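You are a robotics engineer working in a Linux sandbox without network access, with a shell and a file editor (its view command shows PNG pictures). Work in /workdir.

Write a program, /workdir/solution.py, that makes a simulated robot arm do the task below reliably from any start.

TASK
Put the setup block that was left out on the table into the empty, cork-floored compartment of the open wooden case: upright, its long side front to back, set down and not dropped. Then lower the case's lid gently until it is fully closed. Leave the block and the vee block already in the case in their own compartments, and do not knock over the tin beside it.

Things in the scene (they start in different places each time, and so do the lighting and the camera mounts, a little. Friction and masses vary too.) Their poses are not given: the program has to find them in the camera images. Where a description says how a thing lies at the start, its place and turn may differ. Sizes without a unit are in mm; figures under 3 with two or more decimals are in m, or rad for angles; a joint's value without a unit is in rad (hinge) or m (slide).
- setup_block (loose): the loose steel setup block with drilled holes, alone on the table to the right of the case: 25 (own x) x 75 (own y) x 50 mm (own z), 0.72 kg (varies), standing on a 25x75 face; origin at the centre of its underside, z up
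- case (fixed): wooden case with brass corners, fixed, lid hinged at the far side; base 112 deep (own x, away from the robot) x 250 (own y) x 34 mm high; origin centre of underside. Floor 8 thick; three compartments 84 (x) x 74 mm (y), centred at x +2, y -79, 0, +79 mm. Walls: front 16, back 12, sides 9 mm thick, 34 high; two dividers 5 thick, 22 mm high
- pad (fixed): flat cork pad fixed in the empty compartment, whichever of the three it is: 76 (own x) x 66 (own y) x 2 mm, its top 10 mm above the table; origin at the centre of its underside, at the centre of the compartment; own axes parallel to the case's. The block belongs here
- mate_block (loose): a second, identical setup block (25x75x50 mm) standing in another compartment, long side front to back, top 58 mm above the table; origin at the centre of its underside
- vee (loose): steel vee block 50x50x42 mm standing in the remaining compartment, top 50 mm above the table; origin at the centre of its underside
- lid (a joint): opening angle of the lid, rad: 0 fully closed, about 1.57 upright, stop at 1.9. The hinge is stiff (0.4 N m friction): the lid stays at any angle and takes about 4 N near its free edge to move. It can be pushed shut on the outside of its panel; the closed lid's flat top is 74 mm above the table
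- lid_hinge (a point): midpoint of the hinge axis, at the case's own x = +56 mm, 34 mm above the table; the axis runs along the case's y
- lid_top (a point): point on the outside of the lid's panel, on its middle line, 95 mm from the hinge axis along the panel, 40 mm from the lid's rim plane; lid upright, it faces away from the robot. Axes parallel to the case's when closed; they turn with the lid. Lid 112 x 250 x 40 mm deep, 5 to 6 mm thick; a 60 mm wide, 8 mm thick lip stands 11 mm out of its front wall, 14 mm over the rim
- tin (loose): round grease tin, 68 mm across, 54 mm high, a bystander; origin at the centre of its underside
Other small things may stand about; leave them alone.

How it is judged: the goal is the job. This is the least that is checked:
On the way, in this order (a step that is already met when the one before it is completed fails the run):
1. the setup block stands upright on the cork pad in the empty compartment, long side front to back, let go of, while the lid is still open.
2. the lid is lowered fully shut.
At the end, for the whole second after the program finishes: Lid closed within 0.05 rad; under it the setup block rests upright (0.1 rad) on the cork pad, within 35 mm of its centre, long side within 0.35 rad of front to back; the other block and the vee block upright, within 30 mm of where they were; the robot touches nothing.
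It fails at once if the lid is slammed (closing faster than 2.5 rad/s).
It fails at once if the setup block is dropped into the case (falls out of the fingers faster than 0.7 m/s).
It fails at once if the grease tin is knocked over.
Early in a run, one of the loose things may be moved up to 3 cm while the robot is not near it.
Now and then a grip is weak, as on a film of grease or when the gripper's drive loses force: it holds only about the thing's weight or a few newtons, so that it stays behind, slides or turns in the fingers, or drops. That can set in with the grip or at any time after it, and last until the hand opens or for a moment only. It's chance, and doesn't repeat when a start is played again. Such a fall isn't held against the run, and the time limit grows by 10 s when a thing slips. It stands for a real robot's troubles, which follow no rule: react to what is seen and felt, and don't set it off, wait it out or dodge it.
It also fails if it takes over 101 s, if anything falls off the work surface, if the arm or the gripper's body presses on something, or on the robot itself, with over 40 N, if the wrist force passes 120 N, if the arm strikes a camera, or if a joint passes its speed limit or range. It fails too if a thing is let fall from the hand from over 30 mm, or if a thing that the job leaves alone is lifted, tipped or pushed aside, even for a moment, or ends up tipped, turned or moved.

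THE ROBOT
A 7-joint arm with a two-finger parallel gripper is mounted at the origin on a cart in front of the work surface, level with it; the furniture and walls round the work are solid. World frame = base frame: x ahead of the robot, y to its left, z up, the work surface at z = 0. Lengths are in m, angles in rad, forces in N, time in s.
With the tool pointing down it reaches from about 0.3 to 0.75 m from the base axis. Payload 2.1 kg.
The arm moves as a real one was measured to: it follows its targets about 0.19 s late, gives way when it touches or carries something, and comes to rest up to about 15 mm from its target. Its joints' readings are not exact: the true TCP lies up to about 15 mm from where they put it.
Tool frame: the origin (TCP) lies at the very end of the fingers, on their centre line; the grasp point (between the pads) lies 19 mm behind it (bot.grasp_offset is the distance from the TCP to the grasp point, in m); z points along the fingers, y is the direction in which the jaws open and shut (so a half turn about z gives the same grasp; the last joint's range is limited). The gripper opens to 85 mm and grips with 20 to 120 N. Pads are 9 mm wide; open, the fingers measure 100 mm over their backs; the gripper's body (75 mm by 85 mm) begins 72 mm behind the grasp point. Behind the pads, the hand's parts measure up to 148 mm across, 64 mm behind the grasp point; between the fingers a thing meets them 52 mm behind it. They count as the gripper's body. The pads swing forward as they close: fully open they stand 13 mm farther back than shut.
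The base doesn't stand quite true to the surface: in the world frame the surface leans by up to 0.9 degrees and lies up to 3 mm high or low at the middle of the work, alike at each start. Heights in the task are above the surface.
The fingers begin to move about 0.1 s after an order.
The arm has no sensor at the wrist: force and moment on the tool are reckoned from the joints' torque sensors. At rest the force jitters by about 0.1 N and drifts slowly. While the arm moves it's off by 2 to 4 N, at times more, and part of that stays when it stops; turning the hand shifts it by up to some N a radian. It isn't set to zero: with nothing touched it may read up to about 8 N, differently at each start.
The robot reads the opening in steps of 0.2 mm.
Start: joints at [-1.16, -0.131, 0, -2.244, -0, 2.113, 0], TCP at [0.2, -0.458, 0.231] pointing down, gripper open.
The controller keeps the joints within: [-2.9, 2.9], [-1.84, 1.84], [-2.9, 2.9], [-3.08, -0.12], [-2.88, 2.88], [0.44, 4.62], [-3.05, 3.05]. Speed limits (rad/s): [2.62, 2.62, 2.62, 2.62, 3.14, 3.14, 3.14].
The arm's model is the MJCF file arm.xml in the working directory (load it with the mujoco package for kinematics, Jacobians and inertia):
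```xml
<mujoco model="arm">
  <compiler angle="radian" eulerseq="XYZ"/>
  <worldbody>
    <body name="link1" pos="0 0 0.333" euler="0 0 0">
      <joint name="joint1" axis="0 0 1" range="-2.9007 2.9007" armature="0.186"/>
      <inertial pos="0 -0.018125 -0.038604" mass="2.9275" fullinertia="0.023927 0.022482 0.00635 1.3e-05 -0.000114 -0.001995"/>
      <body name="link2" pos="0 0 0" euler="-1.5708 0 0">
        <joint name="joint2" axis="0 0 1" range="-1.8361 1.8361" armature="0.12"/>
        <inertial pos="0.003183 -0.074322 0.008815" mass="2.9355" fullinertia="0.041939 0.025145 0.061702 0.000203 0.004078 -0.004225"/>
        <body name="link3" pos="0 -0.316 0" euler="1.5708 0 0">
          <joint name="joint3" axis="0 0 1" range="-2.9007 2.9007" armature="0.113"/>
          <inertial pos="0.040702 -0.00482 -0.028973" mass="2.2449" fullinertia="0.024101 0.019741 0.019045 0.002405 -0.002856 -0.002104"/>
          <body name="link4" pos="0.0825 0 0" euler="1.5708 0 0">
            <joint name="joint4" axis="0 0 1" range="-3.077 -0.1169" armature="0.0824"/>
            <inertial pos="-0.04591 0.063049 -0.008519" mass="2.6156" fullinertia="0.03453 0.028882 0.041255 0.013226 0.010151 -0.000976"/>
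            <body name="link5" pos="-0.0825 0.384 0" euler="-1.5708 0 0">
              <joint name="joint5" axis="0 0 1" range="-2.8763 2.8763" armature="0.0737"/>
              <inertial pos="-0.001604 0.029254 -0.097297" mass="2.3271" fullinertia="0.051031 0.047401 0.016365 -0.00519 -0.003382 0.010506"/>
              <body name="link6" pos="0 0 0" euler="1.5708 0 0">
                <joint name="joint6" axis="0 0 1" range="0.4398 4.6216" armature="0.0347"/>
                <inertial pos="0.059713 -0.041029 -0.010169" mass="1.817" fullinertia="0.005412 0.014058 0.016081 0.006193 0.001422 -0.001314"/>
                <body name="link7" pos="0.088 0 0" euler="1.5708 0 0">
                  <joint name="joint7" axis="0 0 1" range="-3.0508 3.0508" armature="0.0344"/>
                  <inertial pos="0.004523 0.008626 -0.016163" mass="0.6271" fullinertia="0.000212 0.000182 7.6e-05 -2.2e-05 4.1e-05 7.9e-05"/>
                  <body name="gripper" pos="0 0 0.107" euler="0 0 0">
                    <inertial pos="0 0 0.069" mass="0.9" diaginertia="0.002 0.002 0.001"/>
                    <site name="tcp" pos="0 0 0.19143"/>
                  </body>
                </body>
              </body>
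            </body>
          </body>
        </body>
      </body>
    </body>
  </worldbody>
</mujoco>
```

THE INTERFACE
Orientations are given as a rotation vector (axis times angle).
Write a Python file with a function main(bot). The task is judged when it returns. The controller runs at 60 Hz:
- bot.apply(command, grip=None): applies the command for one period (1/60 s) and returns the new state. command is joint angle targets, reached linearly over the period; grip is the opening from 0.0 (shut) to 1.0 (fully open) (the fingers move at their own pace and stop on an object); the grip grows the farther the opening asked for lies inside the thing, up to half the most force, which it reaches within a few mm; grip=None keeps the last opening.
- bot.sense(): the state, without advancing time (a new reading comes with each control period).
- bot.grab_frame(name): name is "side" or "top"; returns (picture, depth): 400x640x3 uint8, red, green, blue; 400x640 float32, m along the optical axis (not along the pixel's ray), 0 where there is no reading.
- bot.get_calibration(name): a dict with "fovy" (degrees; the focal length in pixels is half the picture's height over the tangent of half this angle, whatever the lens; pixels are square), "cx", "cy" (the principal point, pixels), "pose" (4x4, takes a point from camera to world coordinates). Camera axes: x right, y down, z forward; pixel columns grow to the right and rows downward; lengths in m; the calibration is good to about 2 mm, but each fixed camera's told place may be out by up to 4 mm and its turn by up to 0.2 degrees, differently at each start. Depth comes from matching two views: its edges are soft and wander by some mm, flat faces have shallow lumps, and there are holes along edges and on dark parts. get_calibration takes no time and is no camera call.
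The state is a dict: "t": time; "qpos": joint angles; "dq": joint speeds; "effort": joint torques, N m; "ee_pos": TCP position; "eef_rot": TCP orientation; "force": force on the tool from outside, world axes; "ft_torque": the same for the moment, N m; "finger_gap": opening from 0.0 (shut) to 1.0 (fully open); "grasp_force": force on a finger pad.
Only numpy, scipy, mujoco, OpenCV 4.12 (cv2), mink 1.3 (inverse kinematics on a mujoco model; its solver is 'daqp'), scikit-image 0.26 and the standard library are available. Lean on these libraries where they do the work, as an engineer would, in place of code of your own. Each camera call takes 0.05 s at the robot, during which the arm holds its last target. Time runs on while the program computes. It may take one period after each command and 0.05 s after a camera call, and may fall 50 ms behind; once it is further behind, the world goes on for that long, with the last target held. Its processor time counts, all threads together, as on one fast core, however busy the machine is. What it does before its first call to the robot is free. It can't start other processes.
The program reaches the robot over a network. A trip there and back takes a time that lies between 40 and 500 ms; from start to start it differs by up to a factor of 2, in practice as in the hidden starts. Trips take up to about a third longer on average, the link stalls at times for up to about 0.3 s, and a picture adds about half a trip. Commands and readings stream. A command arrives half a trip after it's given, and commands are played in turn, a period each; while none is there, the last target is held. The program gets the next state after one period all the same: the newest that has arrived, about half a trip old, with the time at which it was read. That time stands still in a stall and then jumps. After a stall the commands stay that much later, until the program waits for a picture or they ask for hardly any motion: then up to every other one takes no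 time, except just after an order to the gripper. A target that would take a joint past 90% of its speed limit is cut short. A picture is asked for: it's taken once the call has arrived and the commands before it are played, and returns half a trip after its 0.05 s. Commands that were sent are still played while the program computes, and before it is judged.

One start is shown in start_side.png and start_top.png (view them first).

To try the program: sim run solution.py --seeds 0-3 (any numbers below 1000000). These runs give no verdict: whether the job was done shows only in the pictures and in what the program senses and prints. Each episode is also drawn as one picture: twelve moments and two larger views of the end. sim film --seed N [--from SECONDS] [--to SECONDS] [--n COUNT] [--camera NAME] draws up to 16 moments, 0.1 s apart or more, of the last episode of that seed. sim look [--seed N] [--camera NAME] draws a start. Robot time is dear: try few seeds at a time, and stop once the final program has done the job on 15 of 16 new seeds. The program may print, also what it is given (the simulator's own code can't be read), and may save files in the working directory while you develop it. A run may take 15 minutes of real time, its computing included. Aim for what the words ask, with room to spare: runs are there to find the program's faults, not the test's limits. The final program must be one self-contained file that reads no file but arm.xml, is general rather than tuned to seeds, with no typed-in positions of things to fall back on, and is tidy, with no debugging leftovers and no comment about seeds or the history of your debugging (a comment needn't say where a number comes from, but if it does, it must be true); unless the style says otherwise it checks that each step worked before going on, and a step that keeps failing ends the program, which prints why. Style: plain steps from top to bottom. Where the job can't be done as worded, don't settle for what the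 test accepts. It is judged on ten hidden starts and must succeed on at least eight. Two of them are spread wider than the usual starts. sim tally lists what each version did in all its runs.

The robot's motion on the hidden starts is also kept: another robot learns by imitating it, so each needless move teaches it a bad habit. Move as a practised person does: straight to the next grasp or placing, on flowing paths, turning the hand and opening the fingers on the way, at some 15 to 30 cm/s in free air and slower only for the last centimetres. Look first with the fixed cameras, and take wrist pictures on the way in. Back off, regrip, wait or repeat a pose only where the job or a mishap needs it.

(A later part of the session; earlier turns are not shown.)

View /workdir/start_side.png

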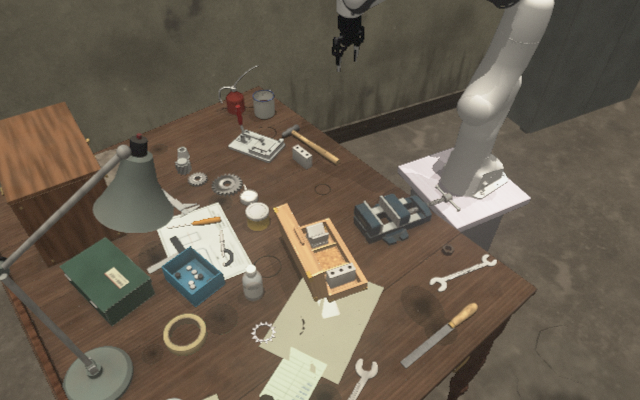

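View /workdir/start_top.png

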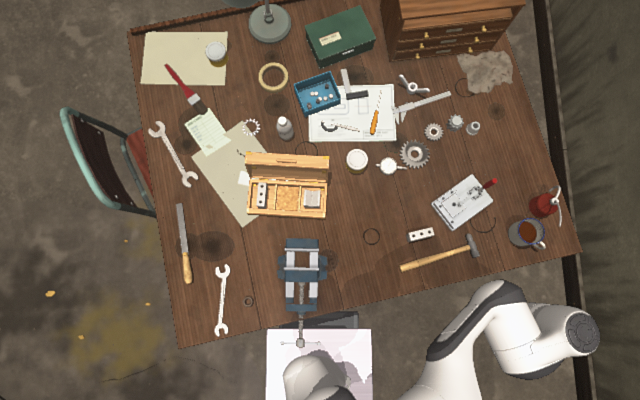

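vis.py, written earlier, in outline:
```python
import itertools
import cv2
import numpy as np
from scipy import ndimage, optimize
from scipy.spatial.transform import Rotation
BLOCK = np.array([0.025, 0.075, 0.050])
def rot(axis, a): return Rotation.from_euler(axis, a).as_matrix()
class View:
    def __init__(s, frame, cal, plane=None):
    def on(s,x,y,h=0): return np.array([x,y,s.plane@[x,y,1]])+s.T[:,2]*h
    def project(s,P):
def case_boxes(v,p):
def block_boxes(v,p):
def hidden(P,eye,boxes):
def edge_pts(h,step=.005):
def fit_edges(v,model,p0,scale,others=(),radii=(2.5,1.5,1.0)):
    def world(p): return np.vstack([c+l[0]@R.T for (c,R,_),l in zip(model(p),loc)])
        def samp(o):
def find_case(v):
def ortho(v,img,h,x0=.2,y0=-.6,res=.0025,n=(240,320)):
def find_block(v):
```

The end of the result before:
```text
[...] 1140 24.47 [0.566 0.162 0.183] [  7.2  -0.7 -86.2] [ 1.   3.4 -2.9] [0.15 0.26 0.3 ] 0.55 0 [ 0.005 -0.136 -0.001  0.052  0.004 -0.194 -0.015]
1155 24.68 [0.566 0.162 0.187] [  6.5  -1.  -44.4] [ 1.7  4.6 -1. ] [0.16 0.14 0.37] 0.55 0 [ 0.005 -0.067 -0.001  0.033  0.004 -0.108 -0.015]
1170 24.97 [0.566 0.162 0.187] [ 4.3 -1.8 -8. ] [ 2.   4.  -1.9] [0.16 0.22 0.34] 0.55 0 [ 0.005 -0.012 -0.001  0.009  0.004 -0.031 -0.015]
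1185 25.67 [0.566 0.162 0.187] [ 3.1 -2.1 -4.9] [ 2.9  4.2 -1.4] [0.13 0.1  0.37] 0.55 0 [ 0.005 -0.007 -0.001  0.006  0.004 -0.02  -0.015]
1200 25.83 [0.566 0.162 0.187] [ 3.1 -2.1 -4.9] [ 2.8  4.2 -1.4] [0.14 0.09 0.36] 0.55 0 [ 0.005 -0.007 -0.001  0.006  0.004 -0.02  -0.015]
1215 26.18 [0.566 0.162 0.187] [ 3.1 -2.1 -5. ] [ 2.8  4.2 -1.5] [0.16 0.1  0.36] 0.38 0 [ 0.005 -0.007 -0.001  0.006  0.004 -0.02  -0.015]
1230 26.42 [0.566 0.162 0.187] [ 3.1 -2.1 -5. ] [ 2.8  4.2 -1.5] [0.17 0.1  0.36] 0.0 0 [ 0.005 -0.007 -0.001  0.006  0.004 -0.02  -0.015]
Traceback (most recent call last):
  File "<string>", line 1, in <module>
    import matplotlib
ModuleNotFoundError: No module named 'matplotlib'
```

```bash
cd /workdir; cat > t3.py <<'E'
from vis import *
import pickle,glob
rows=[]
for f in ['ex/0.557_0.160.pkl','ex/0.538_0.234.pkl']:
    d=pickle.load(open(f,'rb'));row=[]
    for tag,n,fr,s,i in d['pics']:
        if tag in('hover','grip','over','over2','down','up','shut') and (n=='side' or tag=='hover'):
            v=View(fr,d['cal'][n]);R=Rotation.from_rotvec(s['eef_rot']).as_matrix();g=s['finger_gap']*.0425
            P=s['ee_pos']+np.array([[0,0,0],[0,g,0],[0,-g,0],[0,0,-.09],[0,0,-.19]])@R.T
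            v.rgb=np.pad((np.sqrt(v.rgb/255)*255).astype('u1'),((0,100),(0,100),(0,0)))
            row.append(draw(v,v.project(P),v.project(P[0])-[0,20],(40,55),6))
    rows+=[np.hstack(row[:4]),np.hstack(row[4:8])]
cv2.imwrite('a.png',np.vstack(rows[:2]));cv2.imwrite('b.png',np.vstack(rows[2:]))
E
python t3.py
```

View /workdir/a.png

View /workdir/b.png

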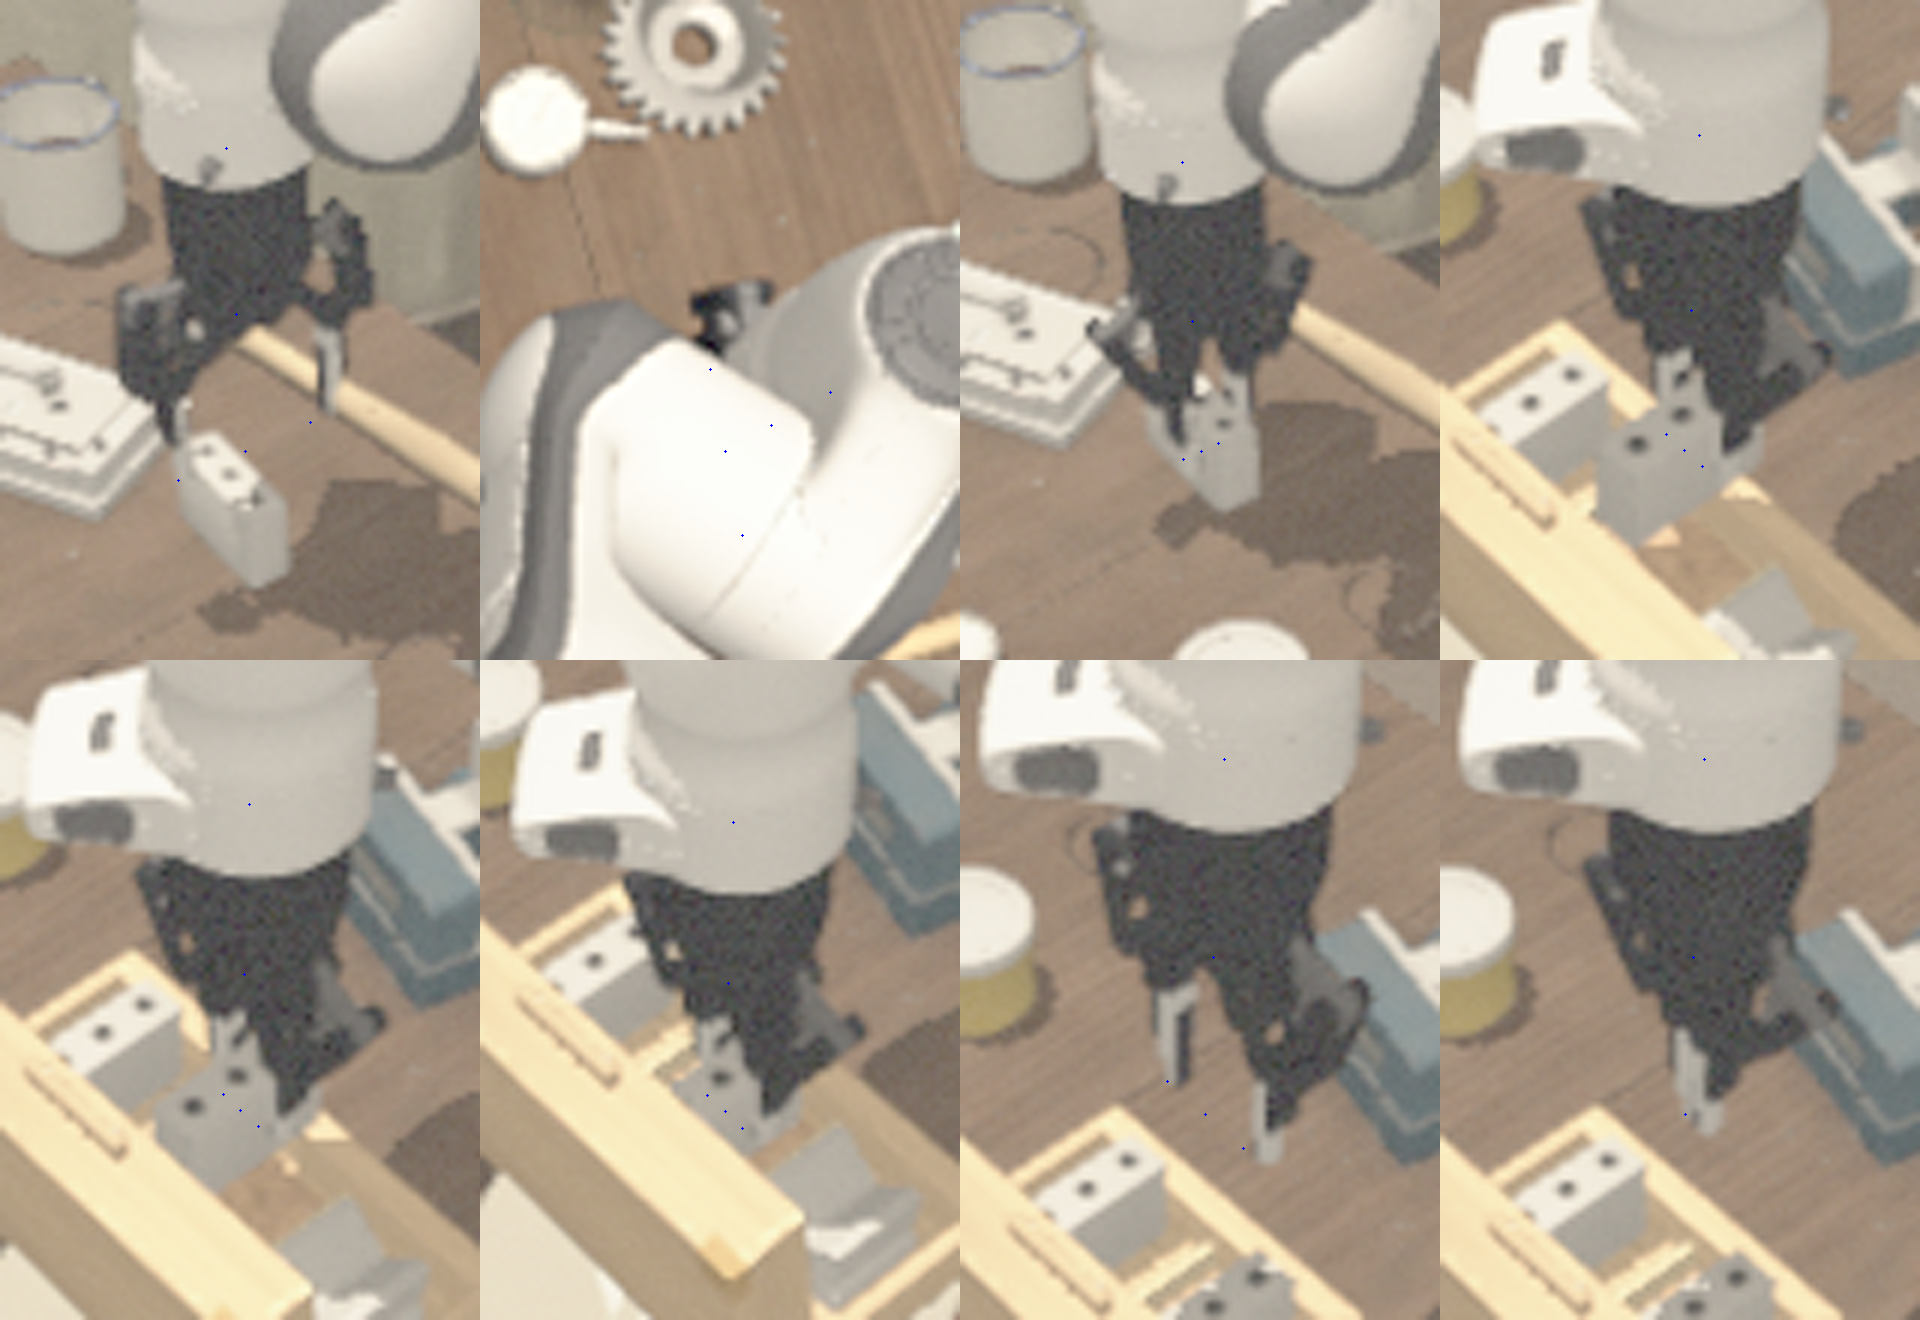

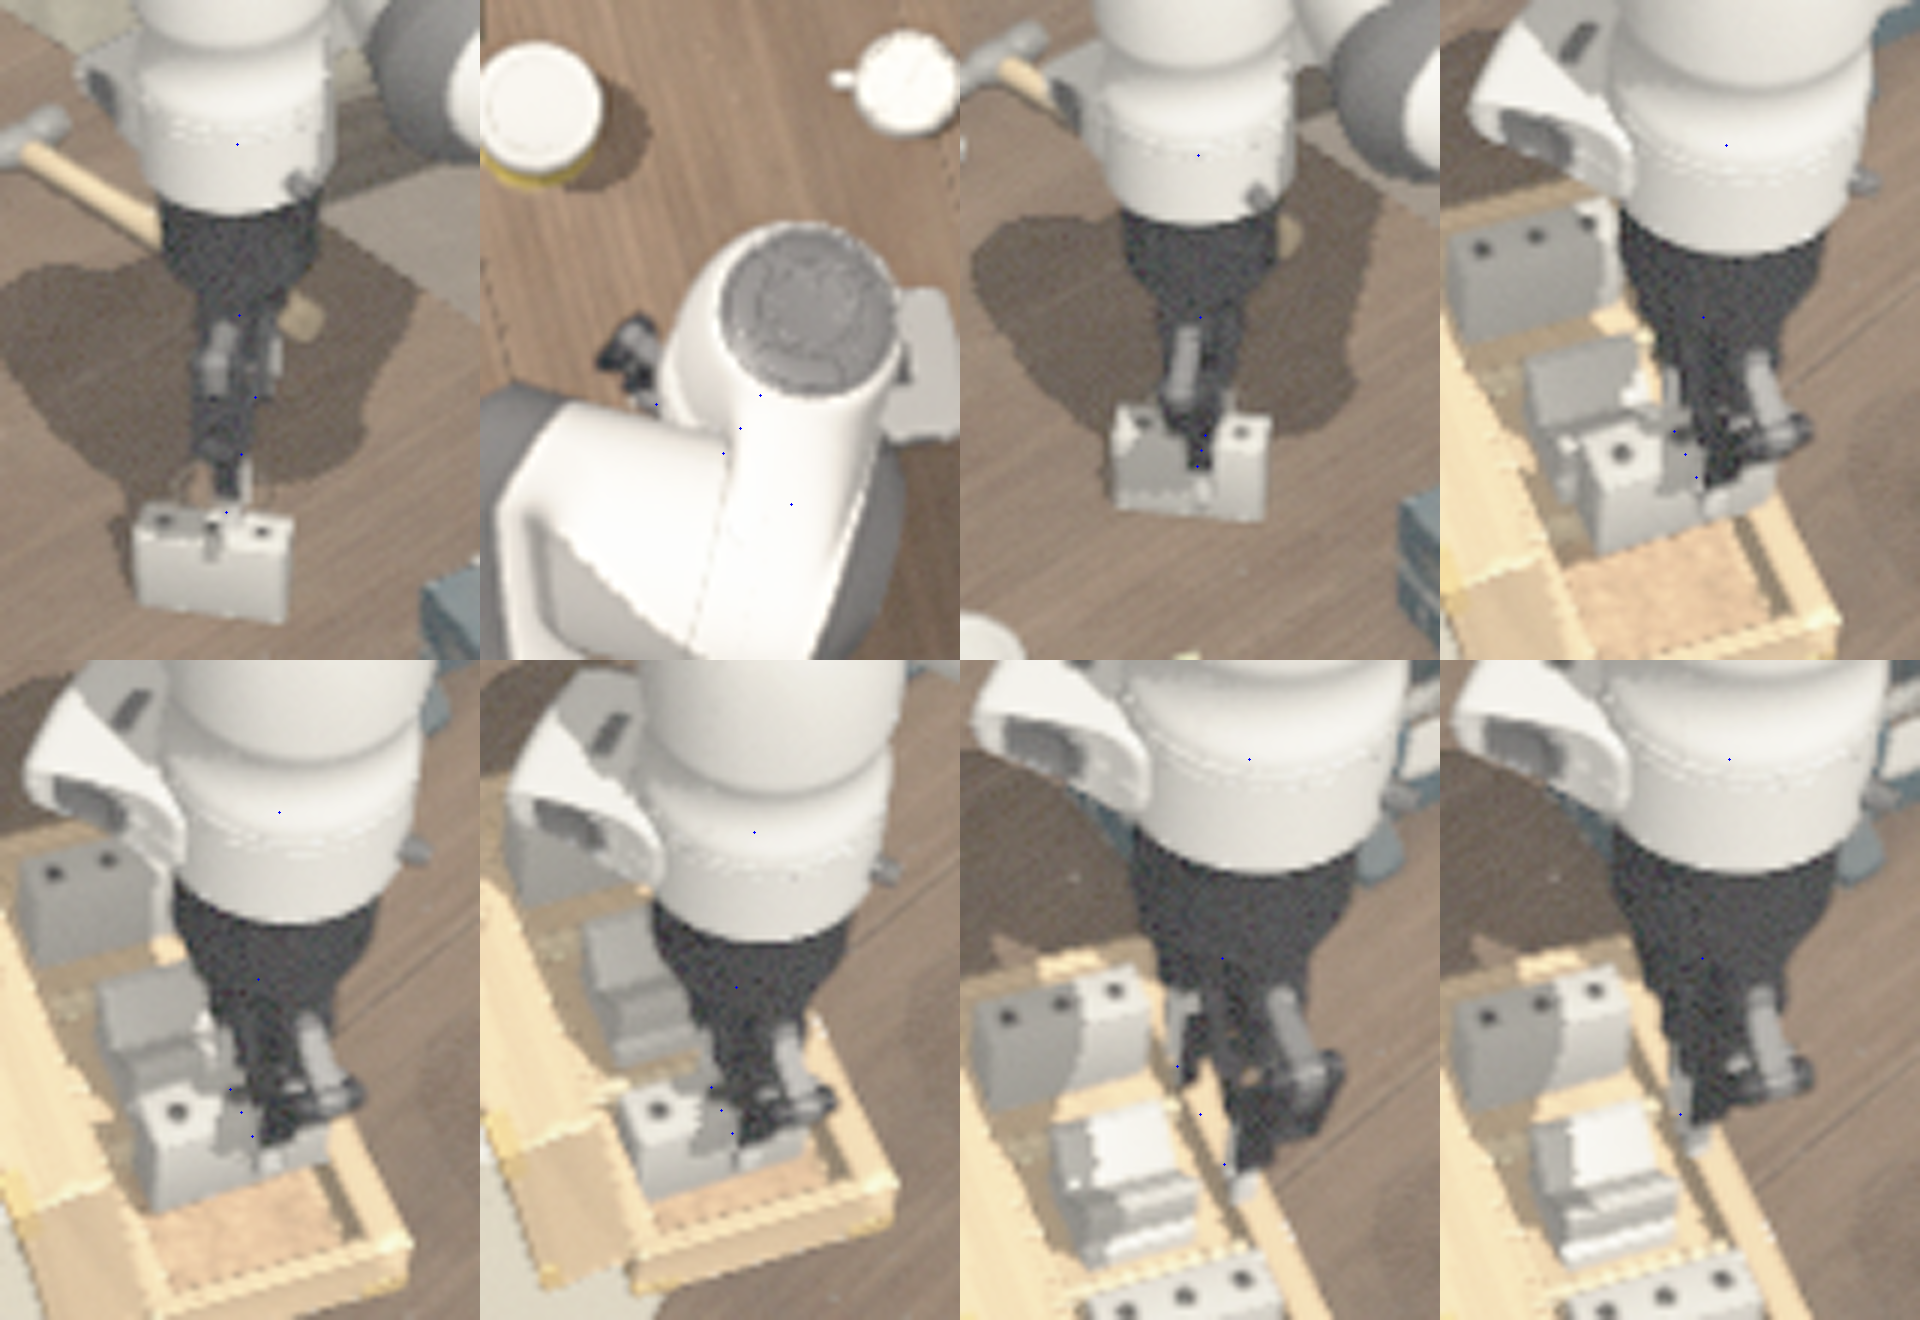

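```bash
cd /workdir; cat > ident.py <<'E'
import pickle,numpy as np,mujoco
from scipy.optimize import least_squares
np.set_printoptions(precision=3,suppress=True,linewidth=200)
m=mujoco.MjModel.from_xml_path('arm.xml');dd=mujoco.MjData(m)
def kin(q):
    dd.qpos[:]=q;mujoco.mj_forward(m,dd);J=np.zeros((6,7));mujoco.mj_jacBody(m,dd,J[:3],J[3:],m.body('gripper').id)
    M=np.zeros((7,7));mujoco.mj_fullM(m,M,dd.qM) if hasattr(dd,'qM') else None
    return J,M,dd.qfrc_bias.copy()
Kq=np.diag([40,30,50,25,35,25,10.]);Kx=np.diag([750,750,750,15,15,15.])
for f in ['ex/0.557_0.160.pkl','ex/0.538_0.234.pkl','ex/0.561_0.191.pkl']:
    d=pickle.load(open(f,'rb'));L=d['log'];print(f)
    A=[];b=[]
    for tag,n,fr,s,i in d['pics'][2:]:
        if n=='top':continue
        s=L[i+3][4] if i+3<len(L) else s
        J,M,g=kin(s['qpos']);e=L[i-1][0]-s['qpos'];K=J.T@Kx@J+Kq
        print(tag,'Ke',K@e,'eff-g',s['effort']-g,'Jw',-J.T@np.r_[s['force'],s['ft_torque']])
    t=np.array([l[4]['t'] for l in L]);print(np.diff(t)[200:260])
E
python ident.py
```

```text
ex/0.557_0.160.pkl
Traceback (most recent call last):
  File "/workdir/ident.py", line 16, in <module>
    J,M,g=kin(s['qpos']);e=L[i-1][0]-s['qpos'];K=J.T@Kx@J+Kq
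          ~~~^^^^^^^^^^^
  File "/workdir/ident.py", line 7, in kin
    M=np.zeros((7,7));mujoco.mj_fullM(m,M,dd.qM) if hasattr(dd,'qM') else None
                      ~~~~~~~~~~~~~~~^^^^^^^^^^^
TypeError: mj_fullM(): incompatible function arguments. The following argument types are supported:
    1. (m: mujoco._structs.MjModel, d: mujoco._structs.MjData, dst: typing.Annotated[numpy.typing.NDArray[numpy.float64], "[m, n]", "flags.writeable", "flags.c_contiguous"]) -> None

Invoked with: <mujoco._structs.MjModel object at 0x7f5d89de7cf0>, array([[0., 0., 0., 0., 0., 0., 0.],
       [0., 0., 0., 0., 0., 0., 0.],
       [0., 0., 0., 0., 0., 0., 0.],
       [0., 0., 0., 0., 0., 0., 0.],
       [0., 0., 0., 0., 0., 0., 0.],
       [0., 0., 0., 0., 0., 0., 0.],
       [0., 0., 0., 0., 0., 0., 0.]]), array([ 1.916,  2.293, -0.011,  1.572, -0.02 ,  1.554,  1.234, -0.016, -1.078, -0.021,  0.104,  0.017, -0.035, -0.008, -0.043,  0.102,  0.003,  0.196, -0.002, -0.172, -0.003,  0.036,  0.   ,  0.001,
       -0.001,  0.   , -0.   ,  0.   ])
```

```bash
cd /workdir; sed -i 's/mujoco.mj_fullM(m,M,dd.qM) if.*/mujoco.mj_fullM(m,dd,M)/' ident.py; python ident.py
```

```text
ex/0.557_0.160.pkl
hover Ke [ 0.411 -0.491 -0.351  1.711  0.131  0.803  0.345] eff-g [ 1.288 -1.514  0.488  2.576 -0.089  1.069  0.227] Jw [ 0.813 -1.317  0.773  1.477 -0.21   0.428 -0.176]
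low Ke [ 0.389 -0.536 -0.371  1.577  0.129  0.819  0.339] eff-g [ 1.397 -0.221  0.635  1.058  0.06   0.677  0.324] Jw [ 0.927  0.008  0.936  0.034 -0.065 -0.022 -0.076]
grip Ke [ 0.215 -0.033 -0.513  0.992  0.132  0.593  0.34 ] eff-g [ 1.708 -0.098  0.955  0.831  0.019  0.556  0.291] Jw [ 1.188  0.752  1.148  0.124 -0.141  0.324 -0.08 ]
lift Ke [ 0.4   -7.569 -0.338  4.526  0.124  0.553  0.349] eff-g [ 1.063 -5.3    0.279  2.464  0.142  0.028  0.489] Jw [ 0.617 -4.581  0.586  2.732  0.01   0.483  0.116]
over Ke [ 0.66  -6.794 -0.276  6.572 -0.226  0.766 -0.44 ] eff-g [-2.573 -4.464 -3.469  3.671 -0.071 -0.006  0.034] Jw [-3.207 -4.559 -3.197  2.593  0.134  0.553  0.429]
over2 Ke [ 0.275 -6.723 -0.473  6.377 -0.226  1.422 -0.442] eff-g [-2.192 -4.176 -2.904  4.115 -0.139  0.874 -0.099] Jw [-2.58  -4.219 -2.558  3.061  0.104  0.731  0.31 ]
down Ke [ 0.282  9.945 -0.526 -4.207 -0.237  0.738 -0.443] eff-g [-0.368  5.632 -1.115 -1.978 -0.19   1.182 -0.282] Jw [-0.749  5.007 -0.759 -1.35   0.056  1.097  0.069]
up Ke [ 1.434 -2.31   1.184  1.53   0.083 -0.365 -0.391] eff-g [-1.387 -2.176 -1.563  0.461  0.043 -0.807  0.022] Jw [-2.289 -1.061 -2.26  -0.298 -0.058 -0.247  0.364]
shut Ke [ 1.441 -2.319  1.19   1.538  0.084 -0.362 -0.391] eff-g [-1.324 -2.187 -1.505  0.493  0.046 -0.797 -0.001] Jw [-2.244 -1.109 -2.216 -0.239 -0.062 -0.231  0.356]
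[0.017 0.017 0.017 0.017 0.017 0.017 0.    0.008 0.017 0.017 0.017 0.017 0.017 0.017 0.033 0.017 0.017 0.017 0.017 0.017 0.017 0.    0.008 0.017 0.017 0.017 0.017 0.017 0.017 0.017 0.017 0.017 0.017
 0.017 0.017 0.017 0.025 0.017 0.017 0.017 0.017 0.017 0.017 0.033 0.017 0.017 0.017 0.017 0.017 0.025 0.017 0.017 0.017 0.017 0.017 0.017 0.    0.008 0.017 0.017]
ex/0.538_0.234.pkl
hover Ke [ 0.834 -0.413 -0.286  1.588  0.101  0.811  0.264] eff-g [ 0.798 -0.039 -0.313  0.956  0.095  0.617  0.325] Jw [ 0.059  0.036  0.058 -0.034 -0.022 -0.022 -0.006]
low Ke [ 1.191 -0.397  0.011  1.406  0.066  0.791  0.284] eff-g [ 0.926 -0.785 -0.297  1.576 -0.017  0.76   0.282] Jw [-0.044 -0.661 -0.069  0.676 -0.106  0.095 -0.075]
grip Ke [-0.51   0.968 -1.387 -0.471  0.211  0.231  0.339] eff-g [ 0.148 -0.158 -0.749  0.475  0.098  0.4    0.374] Jw [-0.511  0.37  -0.654  0.353 -0.246  0.303 -0.005]
lift Ke [ 0.311 -7.032 -0.349  4.678  0.115  0.601  0.284] eff-g [ 0.45  -5.967 -0.203  3.581 -0.011  0.221  0.415] Jw [ 0.125 -5.127  0.111  3.742 -0.125  0.714  0.094]
over Ke [ 0.688 -8.098 -0.094  7.242  0.048  0.867  0.213] eff-g [ 0.009 -5.587 -0.708  5.248 -0.093  0.266  0.164] Jw [-0.428 -5.568 -0.44   4.023 -0.164  0.744 -0.086]
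over2 Ke [ 0.359 -8.097 -0.225  7.137  0.027  1.222  0.162] eff-g [-1.064 -4.602 -1.484  4.397 -0.058  0.534  0.055] Jw [-1.277 -4.644 -1.179  3.204 -0.117  0.623 -0.141]
down Ke [ 0.311 11.626 -0.308 -4.508  0.031  1.211  0.164] eff-g [-1.192  6.118 -1.64  -1.767 -0.039  1.627  0.15 ] Jw [-2.03   5.395 -2.075 -0.695 -0.318  1.73  -0.149]
up Ke [ 0.921 -2.988  0.396  1.96   0.063 -0.293  0.141] eff-g [ 0.587 -3.167  0.082  2.02  -0.042 -0.431  0.243] Jw [ 0.146 -1.614  0.076  0.957 -0.11   0.045  0.052]
shut Ke [ 0.918 -2.985  0.391  1.956  0.063 -0.293  0.141] eff-g [ 0.706 -3.16   0.171  2.04  -0.041 -0.417  0.223] Jw [ 0.249 -1.602  0.161  0.978 -0.133  0.051  0.046]
[0.025 0.017 0.017 0.017 0.017 0.017 0.    0.008 0.017 0.017 0.017 0.017 0.017 0.017 0.008 0.017 0.017 0.017 0.017 0.017 0.008 0.008 0.017 0.017 0.017 0.017 0.017 0.058 0.017 0.017 0.017 0.017 0.017
 0.017 0.017 0.017 0.017 0.017 0.017 0.017 0.017 0.017 0.017 0.017 0.017 0.017 0.017 0.017 0.017 0.017 0.008 0.017 0.017 0.017 0.017 0.017 0.008 0.017 0.017 0.017]
ex/0.561_0.191.pkl
hover Ke [ 0.549 -0.755 -0.293  1.83   0.102  0.226  0.331] eff-g [-1.136 -2.356 -2.019  2.904 -0.113  0.632  0.498] Jw [-1.665 -2.115 -1.723  1.771 -0.203  0.622  0.12 ]
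low Ke [ 0.488 -0.651 -0.347  1.674  0.095  0.811  0.326] eff-g [-0.931 -2.422 -1.838  2.707 -0.033  1.186  0.478] Jw [-1.44  -2.119 -1.505  1.601 -0.11   0.526  0.118]
grip Ke [ 0.363 -0.245 -0.423  1.256  0.082  0.634  0.324] eff-g [-0.899 -2.16  -1.76   2.402 -0.044  1.019  0.467] Jw [-1.457 -1.804 -1.574  1.794 -0.194  0.837  0.091]
lift Ke [  0.563 -10.498  -0.226   6.345   0.081   0.853   0.333] eff-g [-0.689 -7.7   -1.505  4.3   -0.121  0.357  0.433] Jw [-1.247 -7.033 -1.25   4.499 -0.183  0.8    0.065]
over Ke [80.448 -9.033 81.185 23.472 20.099 22.339 -0.11 ] eff-g [44.775 -9.77  46.702 19.024 11.588 11.69  -0.032] Jw [ 42.712 -13.171  46.63   20.171  18.53   15.927   0.233]
over2 Ke [  0.965 -12.122   0.877   8.903   0.81    1.73   -0.215] eff-g [ -1.883 -10.375  -0.994   8.404   0.315   2.402   0.002] Jw [ -2.141 -10.325  -1.768   6.966  -0.647   2.117   0.193]
down Ke [ 1.293 11.392  1.108 -4.657  0.847  1.111 -0.228] eff-g [-1.95   4.634 -1.14  -0.333  0.264  2.334 -0.007] Jw [-1.488  4.434 -1.384 -1.024 -0.553  1.977  0.298]
up Ke [ 1.622 -0.629  1.023  2.02   0.989 -0.151 -0.306] eff-g [-1.792 -2.321 -0.724  3.345  0.168  1.137 -0.057] Jw [-2.463 -2.279 -1.53   1.945 -0.846  1.459  0.2  ]
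shut Ke [ 1.623 -1.564  1.     1.619  0.991  0.061 -0.311] eff-g [-1.379 -3.112 -0.459  3.122  0.315  1.414 -0.08 ] Jw [-2.077 -2.379 -1.255  1.97  -0.701  1.446  0.196]
[0.017 0.017 0.017 0.017 0.017 0.017 0.017 0.    0.    0.017 0.017 0.017 0.017 0.017 0.017 0.017 0.033 0.017 0.017 0.017 0.017 0.017 0.025 0.017 0.017 0.017 0.017 0.017 0.017 0.033 0.017 0.017 0.017
 0.017 0.017 0.017 0.008 0.    0.008 0.017 0.017 0.017 0.017 0.017 0.017 0.017 0.033 0.017 0.017 0.017 0.017 0.017 0.008 0.008 0.017 0.017 0.017 0.017 0.017 0.017]
```

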